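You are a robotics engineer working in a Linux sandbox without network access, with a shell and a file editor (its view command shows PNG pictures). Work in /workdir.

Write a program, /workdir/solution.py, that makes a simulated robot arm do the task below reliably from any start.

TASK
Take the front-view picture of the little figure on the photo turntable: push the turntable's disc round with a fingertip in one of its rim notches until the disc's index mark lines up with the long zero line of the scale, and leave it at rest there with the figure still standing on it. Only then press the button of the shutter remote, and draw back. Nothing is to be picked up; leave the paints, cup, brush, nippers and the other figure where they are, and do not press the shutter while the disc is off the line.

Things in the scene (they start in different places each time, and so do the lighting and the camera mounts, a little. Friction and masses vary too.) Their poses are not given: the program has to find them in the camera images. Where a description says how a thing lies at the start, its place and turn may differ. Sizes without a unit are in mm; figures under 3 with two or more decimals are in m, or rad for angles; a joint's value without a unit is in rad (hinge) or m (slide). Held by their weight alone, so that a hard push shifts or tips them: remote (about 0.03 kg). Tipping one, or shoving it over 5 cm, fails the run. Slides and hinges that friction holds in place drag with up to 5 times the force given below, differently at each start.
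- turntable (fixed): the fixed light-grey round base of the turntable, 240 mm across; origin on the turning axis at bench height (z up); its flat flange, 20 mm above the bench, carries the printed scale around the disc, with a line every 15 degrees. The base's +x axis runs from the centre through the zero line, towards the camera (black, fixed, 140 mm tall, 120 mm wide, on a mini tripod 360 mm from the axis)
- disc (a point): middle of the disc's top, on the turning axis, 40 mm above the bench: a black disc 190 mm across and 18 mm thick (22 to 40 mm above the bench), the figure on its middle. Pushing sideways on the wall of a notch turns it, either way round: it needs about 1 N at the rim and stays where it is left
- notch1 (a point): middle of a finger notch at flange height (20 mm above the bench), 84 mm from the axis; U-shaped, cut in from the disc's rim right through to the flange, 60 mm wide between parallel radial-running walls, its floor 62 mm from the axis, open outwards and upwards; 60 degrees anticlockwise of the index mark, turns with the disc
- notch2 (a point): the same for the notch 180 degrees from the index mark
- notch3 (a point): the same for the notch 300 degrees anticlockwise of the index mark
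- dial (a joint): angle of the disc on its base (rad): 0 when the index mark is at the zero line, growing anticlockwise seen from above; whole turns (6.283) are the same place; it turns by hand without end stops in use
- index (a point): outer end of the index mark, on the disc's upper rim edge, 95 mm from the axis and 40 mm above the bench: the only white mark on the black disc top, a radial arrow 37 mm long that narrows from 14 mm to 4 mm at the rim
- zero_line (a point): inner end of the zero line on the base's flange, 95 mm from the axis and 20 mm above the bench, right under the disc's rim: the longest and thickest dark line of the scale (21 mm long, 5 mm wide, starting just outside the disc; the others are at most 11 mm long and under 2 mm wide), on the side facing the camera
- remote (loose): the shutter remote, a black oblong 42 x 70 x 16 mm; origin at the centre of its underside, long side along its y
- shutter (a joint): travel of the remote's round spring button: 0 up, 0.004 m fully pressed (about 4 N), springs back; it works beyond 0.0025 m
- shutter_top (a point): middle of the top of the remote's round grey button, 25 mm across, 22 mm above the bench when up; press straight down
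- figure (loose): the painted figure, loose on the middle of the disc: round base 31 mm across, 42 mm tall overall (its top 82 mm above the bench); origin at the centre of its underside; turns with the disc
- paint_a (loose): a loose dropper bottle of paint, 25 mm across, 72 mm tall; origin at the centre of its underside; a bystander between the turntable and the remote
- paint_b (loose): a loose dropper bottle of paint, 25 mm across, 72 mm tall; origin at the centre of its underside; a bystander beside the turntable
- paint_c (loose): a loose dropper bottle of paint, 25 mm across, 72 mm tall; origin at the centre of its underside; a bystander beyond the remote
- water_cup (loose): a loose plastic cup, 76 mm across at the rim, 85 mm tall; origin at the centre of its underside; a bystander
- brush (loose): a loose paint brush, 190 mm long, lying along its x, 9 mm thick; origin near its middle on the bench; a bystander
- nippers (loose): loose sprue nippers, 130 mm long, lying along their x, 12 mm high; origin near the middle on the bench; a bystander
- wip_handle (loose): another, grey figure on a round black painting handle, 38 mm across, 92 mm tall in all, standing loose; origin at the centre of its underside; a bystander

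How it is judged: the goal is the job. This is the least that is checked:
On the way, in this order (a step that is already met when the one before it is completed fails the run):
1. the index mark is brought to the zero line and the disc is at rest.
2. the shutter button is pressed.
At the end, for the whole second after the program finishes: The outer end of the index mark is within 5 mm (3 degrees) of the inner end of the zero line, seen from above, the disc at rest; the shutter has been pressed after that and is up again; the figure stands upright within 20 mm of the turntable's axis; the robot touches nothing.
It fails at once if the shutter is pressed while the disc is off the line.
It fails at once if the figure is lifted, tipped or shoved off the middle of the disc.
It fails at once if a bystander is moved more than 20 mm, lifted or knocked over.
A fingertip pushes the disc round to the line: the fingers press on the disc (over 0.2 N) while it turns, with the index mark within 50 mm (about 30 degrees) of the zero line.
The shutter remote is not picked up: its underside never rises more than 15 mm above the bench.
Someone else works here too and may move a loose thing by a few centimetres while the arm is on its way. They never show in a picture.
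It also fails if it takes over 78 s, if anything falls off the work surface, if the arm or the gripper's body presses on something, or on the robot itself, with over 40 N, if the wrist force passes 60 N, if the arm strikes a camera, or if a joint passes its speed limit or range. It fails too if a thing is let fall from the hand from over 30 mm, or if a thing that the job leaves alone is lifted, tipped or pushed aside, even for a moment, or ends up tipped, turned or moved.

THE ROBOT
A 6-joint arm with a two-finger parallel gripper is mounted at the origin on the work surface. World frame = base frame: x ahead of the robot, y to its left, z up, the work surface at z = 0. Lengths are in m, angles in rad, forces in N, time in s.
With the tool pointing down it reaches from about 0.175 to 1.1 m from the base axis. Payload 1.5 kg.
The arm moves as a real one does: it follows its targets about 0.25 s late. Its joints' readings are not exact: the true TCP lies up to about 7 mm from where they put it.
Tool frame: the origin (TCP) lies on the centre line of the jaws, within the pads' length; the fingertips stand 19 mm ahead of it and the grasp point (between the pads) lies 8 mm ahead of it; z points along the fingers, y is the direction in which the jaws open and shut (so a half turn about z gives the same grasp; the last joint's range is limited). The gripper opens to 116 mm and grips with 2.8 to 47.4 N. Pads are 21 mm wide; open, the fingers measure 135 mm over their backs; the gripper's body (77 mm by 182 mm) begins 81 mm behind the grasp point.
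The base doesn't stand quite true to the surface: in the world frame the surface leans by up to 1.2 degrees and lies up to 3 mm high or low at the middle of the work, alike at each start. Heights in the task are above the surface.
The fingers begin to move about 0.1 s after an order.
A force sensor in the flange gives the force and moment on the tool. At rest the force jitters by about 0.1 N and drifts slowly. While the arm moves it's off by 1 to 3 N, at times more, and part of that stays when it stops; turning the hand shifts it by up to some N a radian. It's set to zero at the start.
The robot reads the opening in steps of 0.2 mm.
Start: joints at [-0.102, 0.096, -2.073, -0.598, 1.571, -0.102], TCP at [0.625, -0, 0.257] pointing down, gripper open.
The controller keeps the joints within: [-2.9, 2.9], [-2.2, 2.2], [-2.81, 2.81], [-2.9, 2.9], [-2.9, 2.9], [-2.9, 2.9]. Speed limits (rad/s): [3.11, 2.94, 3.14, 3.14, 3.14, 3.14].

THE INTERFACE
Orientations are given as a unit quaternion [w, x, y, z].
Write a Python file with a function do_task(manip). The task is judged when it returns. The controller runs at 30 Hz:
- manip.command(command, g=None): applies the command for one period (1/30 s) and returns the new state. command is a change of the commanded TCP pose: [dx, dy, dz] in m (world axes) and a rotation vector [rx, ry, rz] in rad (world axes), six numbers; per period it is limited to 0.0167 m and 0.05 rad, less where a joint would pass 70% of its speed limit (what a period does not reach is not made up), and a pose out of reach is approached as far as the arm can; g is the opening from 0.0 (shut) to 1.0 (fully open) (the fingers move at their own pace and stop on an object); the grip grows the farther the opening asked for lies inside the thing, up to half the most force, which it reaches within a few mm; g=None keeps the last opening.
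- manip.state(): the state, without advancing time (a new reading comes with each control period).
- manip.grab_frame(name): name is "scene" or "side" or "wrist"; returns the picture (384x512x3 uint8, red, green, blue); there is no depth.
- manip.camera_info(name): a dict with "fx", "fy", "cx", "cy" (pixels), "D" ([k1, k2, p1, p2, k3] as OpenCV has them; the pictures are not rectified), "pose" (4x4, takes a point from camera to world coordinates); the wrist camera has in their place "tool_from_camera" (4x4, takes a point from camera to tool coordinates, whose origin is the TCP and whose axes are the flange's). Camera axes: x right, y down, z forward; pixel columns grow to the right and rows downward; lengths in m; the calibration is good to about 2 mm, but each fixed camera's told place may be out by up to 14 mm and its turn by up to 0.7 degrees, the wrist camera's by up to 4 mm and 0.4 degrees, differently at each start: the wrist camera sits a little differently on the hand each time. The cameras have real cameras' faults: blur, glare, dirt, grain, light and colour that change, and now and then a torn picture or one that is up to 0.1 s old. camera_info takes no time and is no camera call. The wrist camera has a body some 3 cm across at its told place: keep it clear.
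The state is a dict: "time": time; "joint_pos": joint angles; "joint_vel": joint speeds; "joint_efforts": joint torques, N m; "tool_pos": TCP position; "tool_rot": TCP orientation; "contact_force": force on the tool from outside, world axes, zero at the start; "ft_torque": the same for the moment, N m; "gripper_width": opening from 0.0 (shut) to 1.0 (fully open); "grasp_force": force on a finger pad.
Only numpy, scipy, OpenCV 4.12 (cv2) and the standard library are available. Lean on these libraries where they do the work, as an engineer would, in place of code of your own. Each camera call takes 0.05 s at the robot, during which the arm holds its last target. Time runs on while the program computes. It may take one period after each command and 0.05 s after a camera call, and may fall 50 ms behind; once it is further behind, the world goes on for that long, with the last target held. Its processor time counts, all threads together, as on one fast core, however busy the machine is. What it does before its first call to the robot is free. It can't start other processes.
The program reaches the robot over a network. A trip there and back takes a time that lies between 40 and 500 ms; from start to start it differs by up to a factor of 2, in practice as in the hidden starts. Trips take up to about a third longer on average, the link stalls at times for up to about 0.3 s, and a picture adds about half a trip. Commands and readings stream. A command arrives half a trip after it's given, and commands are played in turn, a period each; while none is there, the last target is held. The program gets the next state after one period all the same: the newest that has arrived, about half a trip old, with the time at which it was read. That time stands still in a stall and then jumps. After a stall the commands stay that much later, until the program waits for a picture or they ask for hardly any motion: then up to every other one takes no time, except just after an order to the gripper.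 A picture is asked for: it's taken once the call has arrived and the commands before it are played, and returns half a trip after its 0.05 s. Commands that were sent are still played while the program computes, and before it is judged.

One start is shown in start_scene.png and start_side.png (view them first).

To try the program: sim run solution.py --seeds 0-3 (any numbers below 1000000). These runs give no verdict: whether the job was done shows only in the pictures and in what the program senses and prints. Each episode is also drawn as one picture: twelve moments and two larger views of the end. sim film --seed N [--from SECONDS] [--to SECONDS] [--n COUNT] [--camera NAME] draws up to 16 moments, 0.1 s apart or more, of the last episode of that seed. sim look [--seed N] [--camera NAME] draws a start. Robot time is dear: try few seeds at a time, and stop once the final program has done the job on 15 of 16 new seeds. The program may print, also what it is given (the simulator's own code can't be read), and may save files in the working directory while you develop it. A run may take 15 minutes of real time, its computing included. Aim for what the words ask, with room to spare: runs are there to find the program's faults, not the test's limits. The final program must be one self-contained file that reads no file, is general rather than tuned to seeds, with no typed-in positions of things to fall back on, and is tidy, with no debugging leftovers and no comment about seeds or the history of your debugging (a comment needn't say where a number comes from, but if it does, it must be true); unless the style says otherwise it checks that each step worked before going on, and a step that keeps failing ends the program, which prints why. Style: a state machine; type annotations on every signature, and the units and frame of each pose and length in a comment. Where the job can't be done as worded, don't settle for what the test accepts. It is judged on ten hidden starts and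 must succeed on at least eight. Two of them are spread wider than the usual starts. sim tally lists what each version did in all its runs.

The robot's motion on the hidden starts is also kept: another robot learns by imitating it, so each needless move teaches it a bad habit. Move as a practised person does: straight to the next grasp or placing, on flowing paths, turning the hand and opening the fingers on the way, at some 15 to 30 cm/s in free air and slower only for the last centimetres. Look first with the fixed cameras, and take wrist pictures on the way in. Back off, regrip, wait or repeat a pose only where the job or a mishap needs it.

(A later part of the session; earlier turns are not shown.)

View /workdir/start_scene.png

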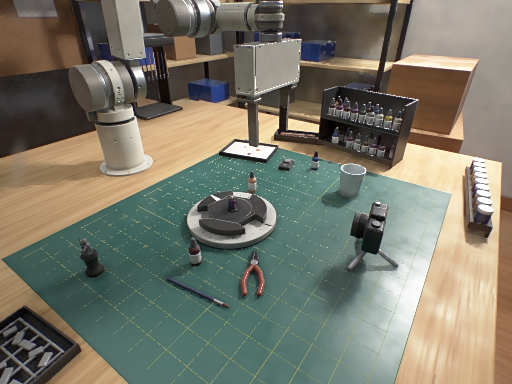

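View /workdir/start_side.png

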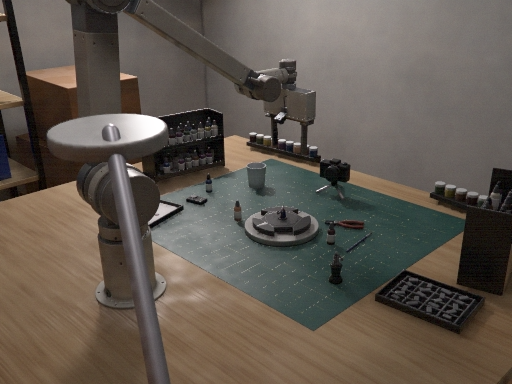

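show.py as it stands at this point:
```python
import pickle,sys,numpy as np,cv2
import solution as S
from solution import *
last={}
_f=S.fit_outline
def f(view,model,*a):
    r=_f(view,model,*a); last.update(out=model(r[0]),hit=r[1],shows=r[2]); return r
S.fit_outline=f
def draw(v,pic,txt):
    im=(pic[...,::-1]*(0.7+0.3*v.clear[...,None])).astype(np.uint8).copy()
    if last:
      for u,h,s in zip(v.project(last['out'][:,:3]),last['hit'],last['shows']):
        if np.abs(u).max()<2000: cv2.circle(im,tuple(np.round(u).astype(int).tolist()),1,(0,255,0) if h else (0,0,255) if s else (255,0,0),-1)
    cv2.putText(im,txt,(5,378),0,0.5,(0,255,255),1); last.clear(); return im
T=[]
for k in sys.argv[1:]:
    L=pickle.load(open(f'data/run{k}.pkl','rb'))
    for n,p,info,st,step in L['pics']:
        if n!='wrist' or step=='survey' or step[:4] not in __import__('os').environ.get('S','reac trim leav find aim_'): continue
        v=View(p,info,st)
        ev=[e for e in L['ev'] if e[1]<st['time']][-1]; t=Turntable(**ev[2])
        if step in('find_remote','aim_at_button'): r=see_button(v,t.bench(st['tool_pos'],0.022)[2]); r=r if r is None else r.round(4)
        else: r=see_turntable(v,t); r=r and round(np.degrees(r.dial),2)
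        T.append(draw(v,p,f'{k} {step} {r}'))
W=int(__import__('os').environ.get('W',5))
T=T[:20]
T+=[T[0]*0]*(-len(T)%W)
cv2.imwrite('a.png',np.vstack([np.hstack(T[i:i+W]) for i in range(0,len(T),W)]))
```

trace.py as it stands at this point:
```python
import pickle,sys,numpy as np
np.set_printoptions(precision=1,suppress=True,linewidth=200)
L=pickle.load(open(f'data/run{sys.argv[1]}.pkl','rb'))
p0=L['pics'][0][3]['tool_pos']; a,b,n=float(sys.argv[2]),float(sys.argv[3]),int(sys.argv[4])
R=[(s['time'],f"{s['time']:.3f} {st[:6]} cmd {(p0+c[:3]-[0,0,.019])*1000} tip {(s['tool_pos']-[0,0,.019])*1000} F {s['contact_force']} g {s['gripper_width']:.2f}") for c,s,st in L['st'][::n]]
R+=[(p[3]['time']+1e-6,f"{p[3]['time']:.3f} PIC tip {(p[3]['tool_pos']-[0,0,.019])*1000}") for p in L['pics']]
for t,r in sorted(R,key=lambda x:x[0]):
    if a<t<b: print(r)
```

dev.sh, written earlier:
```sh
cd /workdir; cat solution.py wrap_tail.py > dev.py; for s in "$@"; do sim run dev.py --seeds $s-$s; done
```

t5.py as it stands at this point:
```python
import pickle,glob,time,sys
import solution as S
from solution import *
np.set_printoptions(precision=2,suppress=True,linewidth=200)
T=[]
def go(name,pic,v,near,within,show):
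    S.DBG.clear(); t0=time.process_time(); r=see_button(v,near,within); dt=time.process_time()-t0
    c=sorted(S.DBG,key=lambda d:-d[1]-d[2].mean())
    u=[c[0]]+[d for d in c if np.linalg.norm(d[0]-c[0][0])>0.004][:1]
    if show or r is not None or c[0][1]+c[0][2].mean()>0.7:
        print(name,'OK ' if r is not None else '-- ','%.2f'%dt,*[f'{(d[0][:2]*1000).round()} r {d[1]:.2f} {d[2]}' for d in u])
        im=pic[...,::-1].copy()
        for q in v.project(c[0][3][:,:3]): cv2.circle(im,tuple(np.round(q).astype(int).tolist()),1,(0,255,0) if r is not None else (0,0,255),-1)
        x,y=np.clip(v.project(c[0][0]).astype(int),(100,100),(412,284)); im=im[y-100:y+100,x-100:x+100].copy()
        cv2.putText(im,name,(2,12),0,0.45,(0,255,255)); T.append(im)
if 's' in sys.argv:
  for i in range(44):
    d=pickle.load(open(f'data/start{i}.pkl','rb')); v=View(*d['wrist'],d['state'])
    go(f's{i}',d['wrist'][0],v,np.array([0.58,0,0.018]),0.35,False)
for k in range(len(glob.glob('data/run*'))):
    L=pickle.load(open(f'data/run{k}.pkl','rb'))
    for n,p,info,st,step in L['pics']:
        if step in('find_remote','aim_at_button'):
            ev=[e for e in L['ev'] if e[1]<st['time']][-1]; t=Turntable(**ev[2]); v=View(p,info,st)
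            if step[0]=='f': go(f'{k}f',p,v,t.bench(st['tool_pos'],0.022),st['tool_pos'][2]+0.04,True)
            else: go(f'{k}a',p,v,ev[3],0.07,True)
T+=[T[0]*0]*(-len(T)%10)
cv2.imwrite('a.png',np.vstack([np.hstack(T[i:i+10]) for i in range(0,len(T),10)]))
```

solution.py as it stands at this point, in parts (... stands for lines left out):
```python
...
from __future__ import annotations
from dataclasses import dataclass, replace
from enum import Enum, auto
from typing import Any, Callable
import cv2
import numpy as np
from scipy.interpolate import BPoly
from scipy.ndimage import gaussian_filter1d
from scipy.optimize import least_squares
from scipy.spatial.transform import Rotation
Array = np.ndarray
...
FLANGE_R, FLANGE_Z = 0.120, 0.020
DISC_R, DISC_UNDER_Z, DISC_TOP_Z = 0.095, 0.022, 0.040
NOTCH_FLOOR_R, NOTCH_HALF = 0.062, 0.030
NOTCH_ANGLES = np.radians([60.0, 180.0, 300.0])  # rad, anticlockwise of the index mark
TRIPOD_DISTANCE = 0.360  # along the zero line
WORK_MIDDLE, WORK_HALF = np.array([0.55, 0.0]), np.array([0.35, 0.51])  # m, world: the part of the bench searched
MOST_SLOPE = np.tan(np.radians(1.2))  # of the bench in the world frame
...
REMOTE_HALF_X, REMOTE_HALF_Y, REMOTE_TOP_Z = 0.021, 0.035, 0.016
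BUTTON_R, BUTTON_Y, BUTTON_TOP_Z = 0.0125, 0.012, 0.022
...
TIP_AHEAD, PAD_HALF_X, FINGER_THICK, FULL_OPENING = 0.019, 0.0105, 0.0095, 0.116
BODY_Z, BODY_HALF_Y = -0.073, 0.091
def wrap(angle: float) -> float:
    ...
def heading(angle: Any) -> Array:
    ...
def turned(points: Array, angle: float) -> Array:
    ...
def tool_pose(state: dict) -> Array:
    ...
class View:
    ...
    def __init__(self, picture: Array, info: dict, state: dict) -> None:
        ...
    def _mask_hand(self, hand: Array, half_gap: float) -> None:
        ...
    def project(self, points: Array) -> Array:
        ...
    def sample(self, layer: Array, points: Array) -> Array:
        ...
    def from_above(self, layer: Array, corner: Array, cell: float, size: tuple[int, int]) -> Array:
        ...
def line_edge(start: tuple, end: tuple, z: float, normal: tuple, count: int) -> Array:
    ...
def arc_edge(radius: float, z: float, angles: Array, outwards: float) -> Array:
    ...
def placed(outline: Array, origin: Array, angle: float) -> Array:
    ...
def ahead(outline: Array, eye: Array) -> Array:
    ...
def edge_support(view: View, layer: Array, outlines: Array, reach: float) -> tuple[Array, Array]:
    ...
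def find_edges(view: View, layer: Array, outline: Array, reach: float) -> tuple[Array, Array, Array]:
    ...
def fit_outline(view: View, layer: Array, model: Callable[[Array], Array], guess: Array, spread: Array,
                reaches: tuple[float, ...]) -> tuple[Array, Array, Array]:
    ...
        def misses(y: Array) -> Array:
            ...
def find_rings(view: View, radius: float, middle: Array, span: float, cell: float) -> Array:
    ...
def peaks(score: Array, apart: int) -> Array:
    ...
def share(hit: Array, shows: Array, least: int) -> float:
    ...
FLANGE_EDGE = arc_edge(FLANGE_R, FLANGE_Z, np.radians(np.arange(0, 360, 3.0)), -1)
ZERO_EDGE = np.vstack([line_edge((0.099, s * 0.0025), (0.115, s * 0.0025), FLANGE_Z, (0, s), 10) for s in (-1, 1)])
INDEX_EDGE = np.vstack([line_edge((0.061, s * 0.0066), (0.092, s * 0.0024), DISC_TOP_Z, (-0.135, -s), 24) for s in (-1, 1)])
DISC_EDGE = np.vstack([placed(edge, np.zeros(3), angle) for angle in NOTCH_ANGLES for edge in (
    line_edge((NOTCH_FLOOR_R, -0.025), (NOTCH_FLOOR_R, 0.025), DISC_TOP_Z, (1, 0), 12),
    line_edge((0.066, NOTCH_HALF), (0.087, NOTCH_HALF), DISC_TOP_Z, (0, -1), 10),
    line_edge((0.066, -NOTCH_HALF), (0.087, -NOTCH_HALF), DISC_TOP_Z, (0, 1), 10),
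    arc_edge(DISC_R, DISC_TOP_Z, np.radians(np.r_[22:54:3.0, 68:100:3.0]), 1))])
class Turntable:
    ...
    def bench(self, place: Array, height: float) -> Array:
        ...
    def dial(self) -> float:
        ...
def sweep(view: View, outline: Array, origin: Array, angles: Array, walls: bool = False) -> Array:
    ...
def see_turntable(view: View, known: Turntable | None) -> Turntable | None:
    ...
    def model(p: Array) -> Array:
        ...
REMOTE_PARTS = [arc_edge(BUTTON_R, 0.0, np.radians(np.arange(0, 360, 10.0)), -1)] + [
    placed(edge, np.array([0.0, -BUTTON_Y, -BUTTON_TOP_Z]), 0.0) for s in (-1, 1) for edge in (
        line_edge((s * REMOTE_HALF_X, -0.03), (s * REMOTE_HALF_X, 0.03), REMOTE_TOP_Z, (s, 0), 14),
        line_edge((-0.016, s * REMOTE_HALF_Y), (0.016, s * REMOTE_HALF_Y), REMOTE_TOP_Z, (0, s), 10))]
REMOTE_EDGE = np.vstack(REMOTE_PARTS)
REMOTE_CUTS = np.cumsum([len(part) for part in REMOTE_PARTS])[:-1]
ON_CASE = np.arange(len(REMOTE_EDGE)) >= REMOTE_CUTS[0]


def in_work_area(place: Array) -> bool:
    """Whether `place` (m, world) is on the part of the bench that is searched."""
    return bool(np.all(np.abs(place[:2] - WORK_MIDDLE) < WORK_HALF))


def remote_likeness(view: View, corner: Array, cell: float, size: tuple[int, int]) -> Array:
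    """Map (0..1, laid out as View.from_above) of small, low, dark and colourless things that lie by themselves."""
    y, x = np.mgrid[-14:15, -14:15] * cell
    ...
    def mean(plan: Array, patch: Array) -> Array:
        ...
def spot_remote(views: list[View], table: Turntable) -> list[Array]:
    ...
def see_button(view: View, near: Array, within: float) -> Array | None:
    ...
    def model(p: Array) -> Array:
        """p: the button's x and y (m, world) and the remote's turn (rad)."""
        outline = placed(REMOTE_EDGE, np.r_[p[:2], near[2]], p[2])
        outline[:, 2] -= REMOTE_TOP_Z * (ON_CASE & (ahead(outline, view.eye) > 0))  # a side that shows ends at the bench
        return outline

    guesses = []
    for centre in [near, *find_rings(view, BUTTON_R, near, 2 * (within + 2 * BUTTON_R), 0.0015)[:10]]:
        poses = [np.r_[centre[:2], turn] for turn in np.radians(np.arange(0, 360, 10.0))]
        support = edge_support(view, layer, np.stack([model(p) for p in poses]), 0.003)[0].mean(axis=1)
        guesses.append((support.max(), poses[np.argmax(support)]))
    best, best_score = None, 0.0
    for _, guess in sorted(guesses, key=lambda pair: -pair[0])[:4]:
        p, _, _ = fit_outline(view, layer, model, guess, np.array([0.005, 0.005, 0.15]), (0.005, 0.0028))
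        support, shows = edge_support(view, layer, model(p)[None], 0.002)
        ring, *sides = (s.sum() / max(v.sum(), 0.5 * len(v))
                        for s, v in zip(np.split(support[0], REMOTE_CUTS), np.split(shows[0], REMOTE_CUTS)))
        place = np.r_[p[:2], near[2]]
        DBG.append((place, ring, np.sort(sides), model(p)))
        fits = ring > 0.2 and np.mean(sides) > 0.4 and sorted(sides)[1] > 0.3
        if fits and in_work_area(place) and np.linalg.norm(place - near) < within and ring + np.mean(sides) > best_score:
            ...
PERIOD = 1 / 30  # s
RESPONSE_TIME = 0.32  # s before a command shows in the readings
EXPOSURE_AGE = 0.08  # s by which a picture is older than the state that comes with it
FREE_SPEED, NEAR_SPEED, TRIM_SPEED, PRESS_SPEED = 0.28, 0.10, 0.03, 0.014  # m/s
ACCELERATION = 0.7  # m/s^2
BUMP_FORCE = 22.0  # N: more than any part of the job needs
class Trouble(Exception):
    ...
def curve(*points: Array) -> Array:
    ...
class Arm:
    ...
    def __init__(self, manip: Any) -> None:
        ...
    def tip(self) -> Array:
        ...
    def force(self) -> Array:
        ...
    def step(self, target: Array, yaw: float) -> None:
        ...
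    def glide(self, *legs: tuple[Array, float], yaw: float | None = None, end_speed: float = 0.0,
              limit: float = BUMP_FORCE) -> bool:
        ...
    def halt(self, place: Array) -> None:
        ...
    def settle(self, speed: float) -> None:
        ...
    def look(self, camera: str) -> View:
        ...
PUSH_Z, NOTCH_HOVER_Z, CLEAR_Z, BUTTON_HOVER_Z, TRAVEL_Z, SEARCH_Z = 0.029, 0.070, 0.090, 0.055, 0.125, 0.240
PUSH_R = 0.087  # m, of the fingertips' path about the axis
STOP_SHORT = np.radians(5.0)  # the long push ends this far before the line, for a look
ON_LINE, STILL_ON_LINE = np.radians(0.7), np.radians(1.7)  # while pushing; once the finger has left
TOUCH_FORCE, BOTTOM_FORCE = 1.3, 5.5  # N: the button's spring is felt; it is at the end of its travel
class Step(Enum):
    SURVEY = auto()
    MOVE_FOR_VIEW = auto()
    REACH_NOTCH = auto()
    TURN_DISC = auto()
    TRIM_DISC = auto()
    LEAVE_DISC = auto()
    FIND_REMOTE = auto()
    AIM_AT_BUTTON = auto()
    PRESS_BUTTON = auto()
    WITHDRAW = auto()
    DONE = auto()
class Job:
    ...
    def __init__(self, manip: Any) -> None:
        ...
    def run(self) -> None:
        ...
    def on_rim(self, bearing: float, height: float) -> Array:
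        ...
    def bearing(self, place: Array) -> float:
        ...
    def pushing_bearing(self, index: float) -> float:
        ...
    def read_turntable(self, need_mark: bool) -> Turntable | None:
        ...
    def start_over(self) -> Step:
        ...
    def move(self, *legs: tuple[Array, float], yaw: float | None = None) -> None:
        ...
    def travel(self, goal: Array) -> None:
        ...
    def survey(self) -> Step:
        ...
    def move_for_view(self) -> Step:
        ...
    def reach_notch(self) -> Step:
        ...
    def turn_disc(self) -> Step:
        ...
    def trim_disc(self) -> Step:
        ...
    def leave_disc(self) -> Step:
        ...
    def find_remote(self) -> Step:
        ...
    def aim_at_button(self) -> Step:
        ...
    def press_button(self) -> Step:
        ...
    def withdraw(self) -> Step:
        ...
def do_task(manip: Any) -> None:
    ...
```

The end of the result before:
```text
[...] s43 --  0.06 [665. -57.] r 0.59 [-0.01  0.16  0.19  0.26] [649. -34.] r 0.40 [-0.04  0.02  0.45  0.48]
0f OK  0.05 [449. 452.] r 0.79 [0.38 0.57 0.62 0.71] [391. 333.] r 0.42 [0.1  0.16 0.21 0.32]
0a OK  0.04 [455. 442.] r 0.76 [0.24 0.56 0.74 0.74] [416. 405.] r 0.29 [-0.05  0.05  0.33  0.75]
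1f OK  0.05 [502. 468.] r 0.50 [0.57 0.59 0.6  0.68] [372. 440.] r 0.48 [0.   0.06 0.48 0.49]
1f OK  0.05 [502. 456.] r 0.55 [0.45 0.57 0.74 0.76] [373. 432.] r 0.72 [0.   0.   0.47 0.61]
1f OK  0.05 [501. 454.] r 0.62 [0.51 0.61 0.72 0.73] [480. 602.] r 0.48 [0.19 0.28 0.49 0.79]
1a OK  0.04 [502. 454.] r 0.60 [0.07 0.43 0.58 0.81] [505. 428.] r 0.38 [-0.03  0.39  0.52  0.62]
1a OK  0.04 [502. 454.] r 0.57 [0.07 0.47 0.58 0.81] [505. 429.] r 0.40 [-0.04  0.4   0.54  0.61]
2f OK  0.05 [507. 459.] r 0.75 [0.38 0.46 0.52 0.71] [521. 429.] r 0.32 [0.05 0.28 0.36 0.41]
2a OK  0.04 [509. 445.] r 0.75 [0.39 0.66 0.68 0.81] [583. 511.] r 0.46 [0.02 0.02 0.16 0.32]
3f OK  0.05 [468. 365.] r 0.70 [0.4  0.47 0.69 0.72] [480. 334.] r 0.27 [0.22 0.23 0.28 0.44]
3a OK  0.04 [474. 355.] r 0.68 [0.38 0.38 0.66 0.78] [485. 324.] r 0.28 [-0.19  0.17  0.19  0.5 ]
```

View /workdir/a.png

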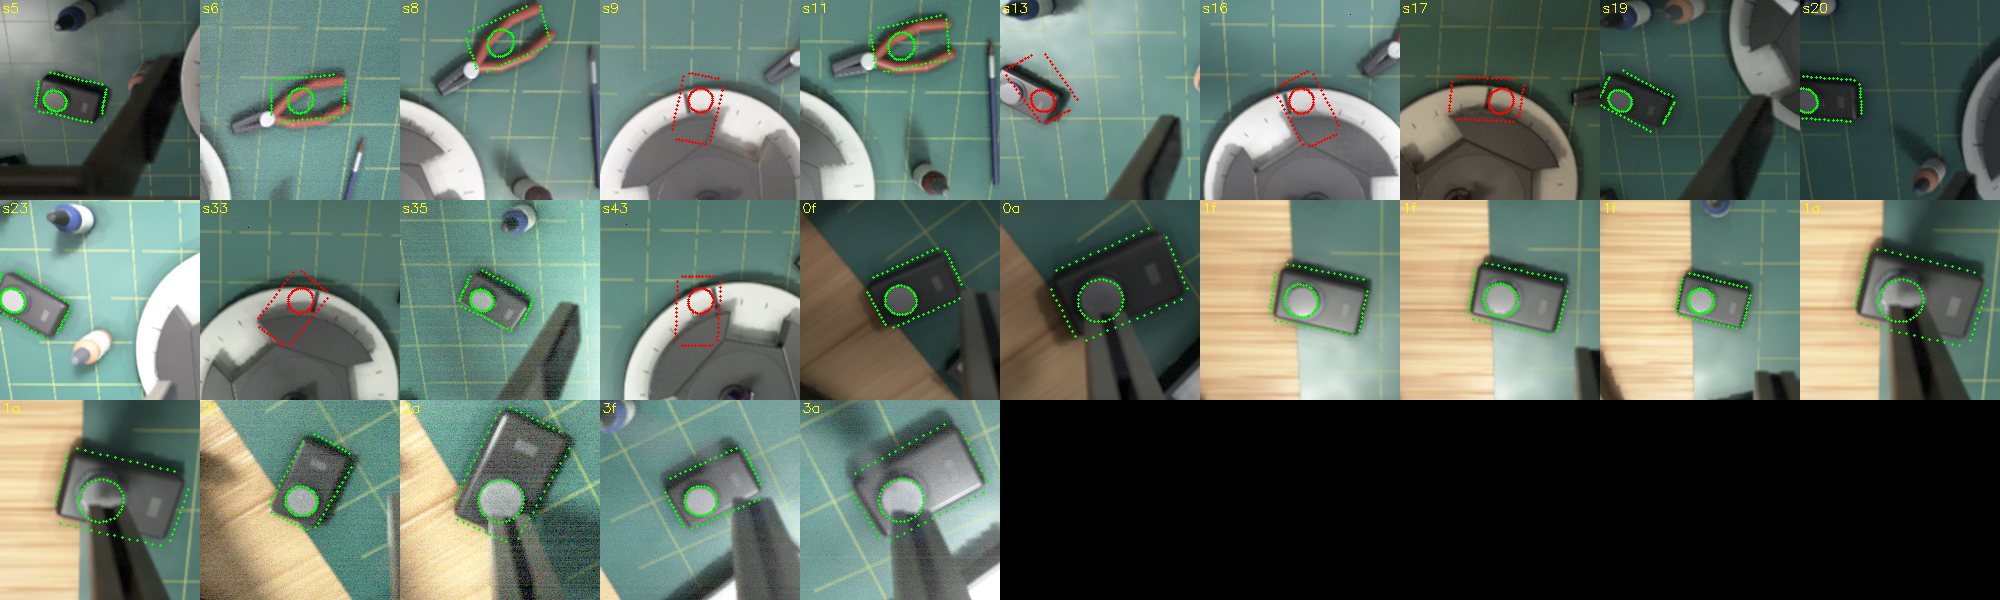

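```bash
cd /workdir; python3 - <<'E'
s=open('solution.py').read()
def rep(a,b):
    global s
    assert s.count(a)>=1,a
    s=s.replace(a,b)
rep("""        DBG.append((place, ring, np.sort(sides), model(p)))
        fits = ring > 0.2 and np.mean(sides) > 0.4 and sorted(sides)[1] > 0.3
""","""        top = (turned(REMOTE_TOP, p[2]) + place)[None]
        tints = view.sample(view.redness, top)[view.sample(view.clear, top) > 0.99]
        DBG.append((place, ring, np.r_[np.sort(sides),tints.std() if len(tints) else 9]if 0 else np.sort(sides), model(p), tints.std() if len(tints) else 9))
        fits = ring > 0.2 and np.mean(sides) > 0.38 and sorted(sides)[1] > 0.25 and len(tints) and tints.std() < 0.17
""")
rep("""

def in_work_area""","""REMOTE_TOP = np.array([(x, y - BUTTON_Y, REMOTE_TOP_Z - BUTTON_TOP_Z)  # points spread over the case's top
                       for x in np.linspace(-0.016, 0.016, 7) for y in np.linspace(-0.03, 0.03, 11)])


def in_work_area""")
open('solution.py','w').write(s)
E
sed -i "s/r {d\[1\]:.2f} {d\[2\]}'/r {d[1]:.2f} {d[2]} t {d[4]:.2f}'/" t5.py; python3 t5.py s | cut -c1-75; bash dev.sh 43 6 9 36 41
```

```text
s5 OK  0.08 [501. 242.] r 0.64 [0.37 0.57 0.61 0.75] t 0.01 [617. -61.] r 0
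s6 --  0.07 [ 658. -134.] r 0.33 [0.25 0.42 0.48 0.62] t 0.33 [571. 152.] r
s8 --  0.07 [ 724. -123.] r 0.50 [0.48 0.52 0.6  0.63] t 0.34 [664.  -1.] r
s9 --  0.08 [630. -13.] r 0.57 [-0.02  0.13  0.22  0.26] t 0.07 [622.  15.]
s11 --  0.06 [721. -83.] r 0.49 [0.31 0.56 0.63 0.69] t 0.41 [673.  51.] r 
s13 --  0.08 [563. 247.] r 0.41 [0.14 0.21 0.31 0.58] t 0.10 [ 654. -140.] 
s16 --  0.07 [655.  67.] r 0.55 [0.01 0.13 0.37 0.42] t 0.09 [653.  40.] r 
s17 --  0.08 [ 659. -114.] r 0.48 [0.09 0.13 0.14 0.57] t 0.12 [662. -87.] 
s19 OK  0.07 [538. 275.] r 0.74 [0.46 0.5  0.67 0.69] t 0.04 [702.  85.] r 
s20 OK  0.07 [625. 277.] r 0.74 [0.   0.64 0.73 0.78] t 0.02 [592. 105.] r 
s23 OK  0.06 [632. 268.] r 0.74 [0.   0.67 0.69 0.77] t 0.00 [713. 188.] r 
s33 --  0.07 [669. -35.] r 0.48 [-0.01  0.25  0.26  0.39] t 0.08 [664. -63.
s35 OK  0.07 [546. 207.] r 0.72 [0.32 0.54 0.6  0.62] t 0.04 [ 712. -133.] 
s43 --  0.06 [665. -57.] r 0.59 [-0.01  0.16  0.19  0.26] t 0.09 [649. -34.
0f OK  0.05 [449. 452.] r 0.79 [0.38 0.57 0.62 0.71] t 0.01 [391. 333.] r 0
0a OK  0.04 [455. 442.] r 0.76 [0.24 0.56 0.74 0.74] t 0.01 [416. 405.] r 0
1f OK  0.06 [502. 468.] r 0.50 [0.57 0.59 0.6  0.68] t 0.01 [372. 440.] r 0
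1f OK  0.05 [502. 456.] r 0.55 [0.45 0.57 0.74 0.76] t 0.01 [373. 432.] r 0
1f OK  0.06 [501. 454.] r 0.62 [0.51 0.61 0.72 0.73] t 0.01 [480. 602.] r 0
1a OK  0.04 [502. 454.] r 0.60 [0.07 0.43 0.58 0.81] t 0.03 [505. 428.] r 0
1a OK  0.04 [502. 454.] r 0.57 [0.07 0.47 0.58 0.81] t 0.02 [505. 429.] r 0
2f OK  0.04 [507. 459.] r 0.75 [0.38 0.46 0.52 0.71] t 0.06 [521. 429.] r 0
2a OK  0.04 [509. 445.] r 0.75 [0.39 0.66 0.68 0.81] t 0.09 [583. 511.] r 0
3f OK  0.05 [468. 365.] r 0.70 [0.4  0.47 0.69 0.72] t 0.02 [480. 334.] r 0
3a OK  0.04 [474. 355.] r 0.68 [0.38 0.38 0.66 0.78] t 0.03 [485. 324.] r 0
seed 43: ran (16.33 s, 0.17 s of it while the program computed)
  peaks (forces smoothed over 0.04 s; joint_speed as a share of its limit): {'wrist_N': 12.39, 'joint_speed': 0.17}
  printed:
     0.57 survey -> REACH_NOTCH o [ 562.8 -100.6   -9.4] zero 14.9 dial 155.64 11 sl [-0.003  0.021] 
     2.73 reach_notch -> TURN_DISC o [ 564.1 -100.5   -8.5] zero 14.9 dial 155.66 01 sl [-0.003  0.021] 
     5.72 turn_disc -> TRIM_DISC 
     6.82 trim_disc -> LEAVE_DISC o [ 563.3 -100.4   -8.3] zero 14.9 dial 7.21 11 sl [-0.003  0.021] 
     8.03 leave_disc -> FIND_REMOTE o [ 562.7 -100.7   -7.6] zero 14.7 dial 0.84 11 sl [-0.003  0.021] 
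    10.38 find_remote -> AIM_AT_BUTTON button [504.9 453.4  25.3]
    11.82 aim_at_button -> PRESS_BUTTON button [503.4 452.8  25.3]
    13.78 press_button -> WITHDRAW tip [504.5 453.2  19.4] F [-0.9 -1.1  8.6]
    14.92 withdraw -> DONE tip [504.2 453.  123.1] F [-0.4 -0.2 -0.2]
    log 4
seed 43 drawn, picture: /workdir/pics/film_54_43.png
1 run
seed 6: ran (14.17 s, 0.13 s of it while the program computed)
  peaks (forces smoothed over 0.04 s; joint_speed as a share of its limit): {'wrist_N': 11.07, 'joint_speed': 0.25}
  printed:
     0.53 survey -> REACH_NOTCH o [536.9  48.5  -3.5] zero -11.4 dial 61.94 11 sl [-0.009  0.019] 
     2.70 reach_notch -> TURN_DISC o [535.9  46.1  -3.6] zero -11.4 dial 61.81 01 sl [-0.009  0.019] 
     4.30 turn_disc -> TRIM_DISC 
     5.40 trim_disc -> LEAVE_DISC o [536.2  46.9  -4. ] zero -11.5 dial 7.09 11 sl [-0.009  0.019] 
     6.64 leave_disc -> FIND_REMOTE o [536.1  46.6  -3.1] zero -11.0 dial 0.33 11 sl [-0.009  0.019] 
     8.31 find_remote -> AIM_AT_BUTTON button [474.2 353.   24.3]
     9.62 aim_at_button -> PRESS_BUTTON button [473.8 354.9  24.3]
    11.62 press_button -> WITHDRAW tip [474.9 355.3  18. ] F [ 0.5 -2.7  8.6]
    12.76 withdraw -> DONE tip [474.2 354.9 117.2] F [ 1.7 -1.8  0.5]
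    log 5
seed 6 drawn, picture: /workdir/pics/film_55_6.png
1 run
seed 9: ran (15.94 s, 0.13 s of it while the program computed)
  peaks (forces smoothed over 0.04 s; joint_speed as a share of its limit): {'wrist_N': 10.49, 'joint_speed': 0.2}
  printed:
     0.72 survey -> REACH_NOTCH o [520.2 -22.8  -7.4] zero 12.2 dial 145.25 11 sl [0.001 0.021] 
     2.83 reach_notch -> TURN_DISC o [519.9 -22.7  -6.8] zero 12.2 dial 145.56 01 sl [0.001 0.021] 
     5.70 turn_disc -> TRIM_DISC 
     6.80 trim_disc -> LEAVE_DISC o [520.  -23.2  -6. ] zero 12.2 dial 4.43 11 sl [0.001 0.021] 
     8.12 leave_disc -> FIND_REMOTE o [519.5 -22.9  -3.7] zero 12.1 dial 0.02 11 sl [0.001 0.021] 
     9.87 find_remote -> AIM_AT_BUTTON button [563.6 367.7  24.2]
    11.28 aim_at_button -> PRESS_BUTTON button [563.4 366.8  24.2]
    13.31 press_button -> WITHDRAW tip [564.4 367.1  17.8] F [-2.2 -2.1  8.7]
    14.48 withdraw -> DONE tip [564.2 367.  120.7] F [-0.  -0.3 -0. ]
    log 6
seed 9 drawn, picture: /workdir/pics/film_56_9.png
1 run
seed 36: ran (15.2 s, 0.19 s of it while the program computed)
  peaks (forces smoothed over 0.04 s; joint_speed as a share of its limit): {'wrist_N': 14.5, 'joint_speed': 0.2}
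  printed:
     0.77 survey -> REACH_NOTCH o [457.8 -42.5 -10.6] zero 14.0 dial -82.64 11 sl [-0.     0.021] 
     2.72 reach_notch -> TURN_DISC o [457.2 -42.8 -10.9] zero 13.9 dial -83.04 11 sl [-0.     0.021] 
     4.62 turn_disc -> TRIM_DISC 
     5.97 trim_disc -> LEAVE_DISC o [457.3 -43.9  -9.4] zero 14.1 dial -7.20 11 sl [-0.     0.021] 
     7.35 leave_disc -> FIND_REMOTE o [457.4 -44.1  -6.8] zero 13.7 dial 0.90 11 sl [-0.     0.021] 
     9.20 find_remote -> AIM_AT_BUTTON button [566.5 375.2  21.3]
    10.67 aim_at_button -> PRESS_BUTTON button [565.7 375.2  21.3]
    12.60 press_button -> WITHDRAW tip [566.8 375.4  17.9] F [-2.5 -1.4  9.9]
    13.73 withdraw -> DONE tip [566.5 375.2 116.3] F [ 0.1  0.  -0.2]
    log 7
seed 36 drawn, picture: /workdir/pics/film_57_36.png
1 run
seed 41: ran (15.62 s, 0.17 s of it while the program computed)
  peaks (forces smoothed over 0.04 s; joint_speed as a share of its limit): {'wrist_N': 9.37, 'joint_speed': 0.16}
  printed:
     0.61 survey -> REACH_NOTCH o [ 523.9 -179.1   -7. ] zero -0.8 dial -82.76 11 sl [-0.     0.019] 
     2.73 reach_notch -> TURN_DISC o [ 526.8 -178.4   -6.9] zero -1.1 dial -83.07 11 sl [-0.     0.019] 
     4.62 turn_disc -> TRIM_DISC 
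     5.83 trim_disc -> LEAVE_DISC o [ 526.6 -179.4   -7.6] zero -1.0 dial -7.66 11 sl [-0.     0.019] 
     7.09 leave_disc -> FIND_REMOTE o [ 526.  -179.5   -7.4] zero -1.3 dial 0.49 11 sl [-0.     0.019] 
     9.53 find_remote -> AIM_AT_BUTTON button [528.8 396.6  25.2]
    10.95 aim_at_button -> PRESS_BUTTON button [529.2 397.5  25.2]
    13.02 press_button -> WITHDRAW tip [530.5 398.   18.4] F [-1.1 -0.9  8. ]
    14.19 withdraw -> DONE tip [529.9 397.6 123. ] F [-0.3 -0.4  0.6]
    log 8
seed 41 drawn, picture: /workdir/pics/film_58_41.png
1 run
```

```bash
cd /workdir; python3 show.py 5 6 7 8; python3 trace.py 7 0.7 14 3
```

View /workdir/a.png

View /workdir/pics/film_57_36.png

```text
0.767 PIC tip [624.5   0.  237.7]
0.925 reach_ cmd [624.3  -0.2 237.3] tip [624.6   0.  237.7] F [ 0.1  0.1 -0.2] g 1.00
1.025 reach_ cmd [621.4  -2.1 233.1] tip [624.6   0.  237.7] F [ 0.1 -0.2 -0.1] g 1.00
1.142 reach_ cmd [615.1  -6.5 223.6] tip [624.6   0.  237.7] F [ 0.3 -0.2 -0.1] g 1.00
1.242 reach_ cmd [605.5 -13.1 208.7] tip [624.6   0.  237.7] F [0.1 0.  0.1] g 0.95
1.342 reach_ cmd [593.  -21.7 188.4] tip [624.5  -0.1 237.2] F [0.3 0.5 0.6] g 0.84
1.425 reach_ cmd [580.1 -30.5 166. ] tip [622.1  -1.8 233.4] F [0.4 0.7 0.3] g 0.75
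1.533 reach_ cmd [568.2 -38.7 142.8] tip [614.5  -7.1 222.7] F [0.4 0.2 0.6] g 0.63
1.633 reach_ cmd [557.6 -46.1 118.7] tip [605.3 -14.  209.5] F [-0.3  1.   0.9] g 0.51
1.733 reach_ cmd [549.6 -51.6  95.3] tip [594.7 -21.8 191.5] F [ 0.5 -0.   0.8] g 0.40
1.842 reach_ cmd [545.4 -54.5  77.1] tip [582.5 -30.6 168.4] F [1.5 1.3 0.4] g 0.28
1.942 reach_ cmd [544.  -55.4  65. ] tip [571.6 -38.4 145.5] F [ 0.3  0.3 -0.2] g 0.17
2.033 reach_ cmd [543.8 -55.6  59.6] tip [562.5 -44.4 124.3] F [-0.4 -1.   1. ] g 0.06
2.142 reach_ cmd [543.8 -55.6  59.1] tip [554.2 -49.6 101.3] F [ 0.7 -1.   0.7] g 0.01
2.242 reach_ cmd [543.8 -55.6  59.1] tip [549.1 -52.5  84.6] F [-0.7 -0.  -0.5] g 0.00
2.333 reach_ cmd [543.8 -55.6  59.1] tip [546.4 -53.8  74. ] F [-0.2  0.2 -0.4] g 0.00
2.425 reach_ cmd [543.8 -55.6  59.1] tip [545.4 -54.6  67.8] F [ 0.2  0.5 -0.5] g 0.00
2.717 PIC tip [545.  -55.4  61.8]
2.817 turn_d cmd [543.7 -55.7  55.6] tip [544.7 -55.5  61.1] F [0.1 0.  0.5] g 0.00
2.917 turn_d cmd [543.5 -56.1  46.3] tip [544.5 -55.6  60.6] F [0.3 0.2 0.2] g 0.00
3.025 turn_d cmd [543.3 -56.4  36.4] tip [544.5 -55.6  60.1] F [ 0.5 -0.5  0.3] g 0.00
3.125 turn_d cmd [543.2 -56.5  26.4] tip [544.8 -55.8  58.3] F [ 0.3 -0.2  0.5] g 0.00
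3.217 turn_d cmd [543.5 -53.5  18. ] tip [544.8 -56.   53.7] F [-0.5  0.6  0.1] g 0.00
3.325 turn_d cmd [544.2 -43.6  18.1] tip [544.3 -56.2  45. ] F [0.1 0.8 0.2] g 0.00
3.425 turn_d cmd [543.8 -33.7  18.3] tip [543.7 -56.3  35.5] F [0.1 0.1 0.6] g 0.00
3.525 turn_d cmd [542.2 -23.8  18.5] tip [542.9 -56.   26.7] F [ 0.  -1.  -0.1] g 0.00
3.617 turn_d cmd [539.4 -14.3  18.7] tip [542.7 -52.8  22. ] F [-0.1 -0.2 -0.2] g 0.00
3.717 turn_d cmd [535.6  -5.1  18.9] tip [543.9 -45.   20.7] F [ 0.3 -1.2 -0.1] g 0.00
3.817 turn_d cmd [530.8   3.7  19.1] tip [544.  -35.   20.4] F [-0.3 -0.5 -0.2] g 0.00
3.908 turn_d cmd [525.   11.8  19.2] tip [542.3 -25.8  19.5] F [ 0.3 -2.   1.5] g 0.00
4.017 turn_d cmd [518.4  19.1  19.4] tip [538.5 -15.1  17.7] F [-0.6 -2.7  2.5] g 0.00
4.125 turn_d cmd [510.9  25.7  19.5] tip [533.6  -5.2  17.2] F [-2.3 -3.4  0.4] g 0.00
4.225 turn_d cmd [502.7  31.4  19.6] tip [528.6   3.4  17.8] F [-1.5 -2.7 -0.8] g 0.00
4.317 turn_d cmd [493.9  36.1  19.7] tip [524.1  10.7  18.9] F [-1.3 -2.2 -0.8] g 0.00
4.417 turn_d cmd [484.7  39.8  19.8] tip [518.3  17.9  19.9] F [ 0.  -3.3 -0.7] g 0.00
4.517 turn_d cmd [475.7  42.3  19.9] tip [511.3  24.4  20.4] F [ 0.8 -3.4 -0.6] g 0.00
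4.617 turn_d cmd [472.3  42.9  19.9] tip [503.3  30.   20.6] F [ 0.4 -3.4 -0.6] g 0.00
4.717 trim_d cmd [472.3  42.9  19.9] tip [494.7  34.7  20.8] F [ 1.4 -3.  -0.5] g 0.00
4.825 trim_d cmd [472.3  42.9  19.9] tip [485.4  38.5  20.8] F [ 0.5 -2.9 -0.1] g 0.00
4.917 trim_d cmd [472.3  42.9  19.9] tip [479.3  40.7  20.7] F [ 0.6 -2.7  0.4] g 0.00
5.017 trim_d cmd [472.3  42.9  19.9] tip [475.9  41.9  20.7] F [ 0.9 -2.3  0.2] g 0.00
5.117 trim_d cmd [472.3  42.9  19.9] tip [474.5  42.3  20.8] F [ 0.9 -2.3  0. ] g 0.00
5.517 PIC tip [473.   42.9  20.7]
5.617 trim_d cmd [470.2  43.3  19.9] tip [472.9  43.   20.7] F [ 1.2 -1.1  0.2] g 0.00
5.717 trim_d cmd [467.4  43.6  19.9] tip [472.8  43.1  20.7] F [ 0.9 -0.9  0.2] g 0.00
5.817 trim_d cmd [464.6  43.9  19.9] tip [472.7  43.1  20.7] F [ 1.2 -0.9  0.1] g 0.00
5.917 trim_d cmd [461.8  44.1  19.9] tip [471.9  43.1  20.8] F [ 1.2 -0.9 -0.7] g 0.00
6.017 leave_ cmd [460.5  44.1  19.9] tip [470.   43.2  20.7] F [ 1.2 -1.  -0.4] g 0.00
6.117 leave_ cmd [460.5  44.1  19.9] tip [467.6  43.7  20.7] F [ 1.3 -1.3  0.1] g 0.00
6.217 leave_ cmd [460.5  44.1  19.9] tip [465.   44.   20.7] F [ 1.4 -1.   0.2] g 0.00
6.308 leave_ cmd [460.5  44.1  19.9] tip [463.   44.2  20.7] F [ 1.5 -0.8  0. ] g 0.00
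6.417 leave_ cmd [460.5  44.1  19.9] tip [461.9  44.2  20.7] F [ 1.2 -1.2  0.3] g 0.00
6.517 leave_ cmd [462.9  44.   22. ] tip [461.5  44.3  20.7] F [ 1.1 -1.   0. ] g 0.00
6.617 leave_ cmd [465.3  43.8  31.5] tip [461.3  44.3  20.7] F [ 1.3 -1.3 -0.1] g 0.00
6.717 leave_ cmd [466.8  43.7  47.4] tip [461.3  44.2  20.7] F [ 1.2 -0.6  0. ] g 0.00
6.808 leave_ cmd [467.4  43.6  64.5] tip [461.8  44.2  21.8] F [ 0.3  0.1 -0.1] g 0.00
6.917 leave_ cmd [467.6  43.6  76.6] tip [460.8  44.3  25.2] F [ 0.7 -0.2 -1.9] g 0.00
7.017 leave_ cmd [467.6  43.6  82. ] tip [460.5  44.3  33.9] F [-1.3  0.7 -1.2] g 0.00
7.350 PIC tip [465.3  44.1  74. ]
7.425 find_r cmd [467.6  43.6  84. ] tip [465.9  44.1  77.7] F [ 0.1 -0.1 -0. ] g 0.00
7.517 find_r cmd [467.6  43.6  92.1] tip [466.6  43.9  80. ] F [ 0.1  0.  -0.6] g 0.00
7.617 find_r cmd [467.7  44.2 107.2] tip [467.   43.9  81.1] F [-0.   0.  -0.5] g 0.00
7.708 find_r cmd [471.2  59.9 119.5] tip [466.8  43.9  82.4] F [ 0.1  0.  -0.6] g 0.00
7.817 find_r cmd [477.1  86.7 121.4] tip [466.6  43.9  87.6] F [-0.1  0.4 -0.6] g 0.00
7.925 find_r cmd [483.1 114.  121.9] tip [467.5  45.   98.7] F [-0.3 -1.  -1.1] g 0.00
8.017 find_r cmd [489.2 141.3 122.1] tip [470.5  52.2 109.2] F [-0.9 -1.2 -0.8] g 0.00
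8.117 find_r cmd [495.2 168.6 122.2] tip [475.1  68.3 116.7] F [ 1.  -0.6  0.2] g 0.00
8.217 find_r cmd [501.2 195.9 122.2] tip [480.7  90.1 122.5] F [-0.  -0.4 -0.2] g 0.00
8.317 find_r cmd [507.3 223.3 122.2] tip [486.6 114.6 125.7] F [ 0.3 -0.4 -0.3] g 0.00
8.417 find_r cmd [513.3 250.6 122.2] tip [492.1 140.  126.6] F [ 0.9 -1.6 -0.4] g 0.00
8.525 find_r cmd [519.3 277.9 122.2] tip [498.2 168.2 127.1] F [-0.2 -0.8  0.1] g 0.00
8.617 find_r cmd [524.6 301.7 122.2] tip [503.6 192.6 127.3] F [0.1 0.1 0.5] g 0.00
8.717 find_r cmd [528.4 318.8 122.2] tip [509.5 219.6 127.6] F [ 0.  -0.6 -0.9] g 0.00
8.817 find_r cmd [530.6 329.  122.2] tip [515.5 246.6 127.8] F [-0.2  0.3  0.6] g 0.00
8.917 find_r cmd [531.4 332.4 122.2] tip [521.1 272.4 127.9] F [ 0.4 -1.1 -0.8] g 0.00
9.200 PIC tip [530.5 320.3 126.1]
9.342 aim_at cmd [532.8 335.5 122.2] tip [531.2 327.5 124. ] F [-0.4  0.1  0.1] g 0.00
9.450 aim_at cmd [536.9 344.8 122.2] tip [531.5 329.7 123.4] F [-0.3  0.1  0.2] g 0.00
9.542 aim_at cmd [543.7 360.1 120.6] tip [531.7 330.7 123.3] F [-0.3 -0.4 -0.3] g 0.00
9.650 aim_at cmd [549.5 373.1 106.1] tip [532.6 333.1 123.2] F [-0.3 -0.5  0. ] g 0.00
9.750 aim_at cmd [550.4 375.2  84.8] tip [535.  338.9 123. ] F [-0.6 -1.   0.1] g 0.00
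9.850 aim_at cmd [550.5 375.4  67.9] tip [540.1 349.5 122. ] F [-0.2 -0.6  0.6] g 0.00
9.950 aim_at cmd [550.5 375.4  57.7] tip [544.7 360.7 114.5] F [ 0.  -0.3  1. ] g 0.00
10.050 aim_at cmd [550.5 375.4  54.3] tip [548.1 368.6 100.7] F [ 0.7 -0.1  0.3] g 0.00
10.150 aim_at cmd [550.5 375.4  54.3] tip [548.9 372.2  84.2] F [ 0.3 -0.1  0.1] g 0.00
10.250 aim_at cmd [550.5 375.4  54.3] tip [549.3 373.8  70.7] F [ 0.8 -0.1  0.5] g 0.00
10.350 aim_at cmd [550.5 375.4  54.3] tip [549.7 374.4  62.3] F [-0.3 -0.  -0.4] g 0.00
10.667 PIC tip [551.1 375.3  56.7]
10.742 press_ cmd [551.9 375.4  53.8] tip [551.2 375.3  56.3] F [-0.  -0.   0.5] g 0.00
10.833 press_ cmd [557.3 375.3  50.7] tip [551.2 375.4  55.9] F [0.  0.  0.1] g 0.00
10.942 press_ cmd [561.7 375.2  45.6] tip [551.1 375.4  55.5] F [-0.3  0.2 -0. ] g 0.00
11.033 press_ cmd [564.4 375.2  39.5] tip [551.5 375.6  54.9] F [-0.7 -0.   0.2] g 0.00
11.133 press_ cmd [565.5 375.2  32.8] tip [553.8 376.8  53.4] F [-0.6 -0.1  0. ] g 0.00
11.233 press_ cmd [565.7 375.2  28.3] tip [556.8 378.3  50.2] F [-0.7 -0.2  0.5] g 0.00
11.325 press_ cmd [565.7 375.2  26.9] tip [559.9 378.2  45.6] F [-0.6 -0.1 -0.6] g 0.00
11.433 press_ cmd [565.7 375.2  25.5] tip [562.8 377.   39.2] F [-0.6 -0.1  0.2] g 0.00
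11.533 press_ cmd [565.7 375.2  24.1] tip [564.2 375.8  33.7] F [ 0.  -0.2 -0. ] g 0.00
11.633 press_ cmd [565.7 375.2  22.7] tip [565.  375.2  30.3] F [ 0.2  0.1 -0.4] g 0.00
11.742 press_ cmd [565.7 375.2  21.3] tip [565.7 375.1  28.2] F [-0.2  0.6 -0.1] g 0.00
11.833 press_ cmd [565.7 375.2  19.9] tip [566.1 375.1  26.9] F [-0.2  0.5  0.5] g 0.00
11.933 press_ cmd [565.7 375.2  18.5] tip [566.2 375.1  25.4] F [0.1 0.1 0.7] g 0.00
11.950 press_ cmd [565.7 375.2  17.1] tip [566.2 375.1  25.1] F [-0.2  0.4  0.2] g 0.00
12.133 press_ cmd [565.7 375.2  15.7] tip [566.2 375.1  22.4] F [ 0.2 -0.  -0.2] g 0.00
12.217 press_ cmd [565.7 375.2  14.3] tip [566.3 375.1  21.4] F [-0.5  0.2  1.7] g 0.00
12.333 press_ cmd [565.7 375.2  13.8] tip [566.5 375.2  20.6] F [-1.1 -0.4  2.3] g 0.00
12.433 press_ cmd [565.7 375.2  13.6] tip [566.5 375.3  19.7] F [-0.6 -0.2  3.5] g 0.00
12.525 press_ cmd [565.7 375.2  13.5] tip [566.6 375.3  18.7] F [-0.9 -0.   3.4] g 0.00
12.633 withdr cmd [565.7 375.2  13.8] tip [567.2 375.6  17.9] F [-2.3 -1.6 10.3] g 0.00
12.733 withdr cmd [565.7 375.2  19.5] tip [568.2 376.1  17.8] F [-2.6 -1.4 12.5] g 0.00
12.825 withdr cmd [565.7 375.2  32.3] tip [568.7 376.4  17.8] F [-2.7 -1.7 14.5] g 0.00
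12.933 withdr cmd [565.7 375.2  51.9] tip [568.9 376.5  17.8] F [-2.4 -1.5 13.9] g 0.00
13.033 withdr cmd [565.7 375.2  77.7] tip [568.9 376.5  18. ] F [-0.1  0.2  5.5] g 0.00
13.133 withdr cmd [565.7 375.2  99.7] tip [567.8 375.9  21.8] F [-0.   0.2 -0.3] g 0.00
13.233 withdr cmd [565.7 375.2 114.7] tip [567.3 375.7  34.6] F [ 0.1 -0.4 -1.1] g 0.00
13.342 withdr cmd [565.7 375.2 122.8] tip [567.9 376.   56.6] F [ 0.4  0.4 -0.4] g 0.00
13.433 withdr cmd [565.7 375.2 124.3] tip [567.3 375.7  75.5] F [-0.2 -0.9 -0.4] g 0.00
13.533 withdr cmd [565.7 375.2 124.3] tip [566.2 375.1  93.2] F [ 0.2 -0.4  0.2] g 0.00
13.633 withdr cmd [565.7 375.2 124.3] tip [566.2 375.1 107.3] F [-0.3 -0.5 -0.6] g 0.00
13.733 withdr cmd [565.7 375.2 124.3] tip [566.5 375.2 116.3] F [ 0.1  0.  -0.2] g 0.00
Traceback (most recent call last):
  File "/workdir/show.py", line 23, in <module>
    else: r=see_turntable(v,t); r=r and round(np.degrees(r.dial),2)
            ~~~~~~~~~~~~~^^^^^
  File "/workdir/solution.py", line 264, in see_turntable
    origin, _, _ = fit_outline(view, view.shade, lambda p: placed(flange_edge, p, 0.0), origin,
                   ~~~~~~~~~~~^^^^^^^^^^^^^^^^^^^^^^^^^^^^^^^^^^^^^^^^^^^^^^^^^^^^^^^^^^^^^^^^^
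  File "/workdir/show.py", line 7, in f
    r=_f(view,model,*a); last.update(out=model(r[0]),hit=r[1],shows=r[2]); return r
                                         ~~~~~^^^^^^
TypeError: 'numpy.ndarray' object is not callable
```

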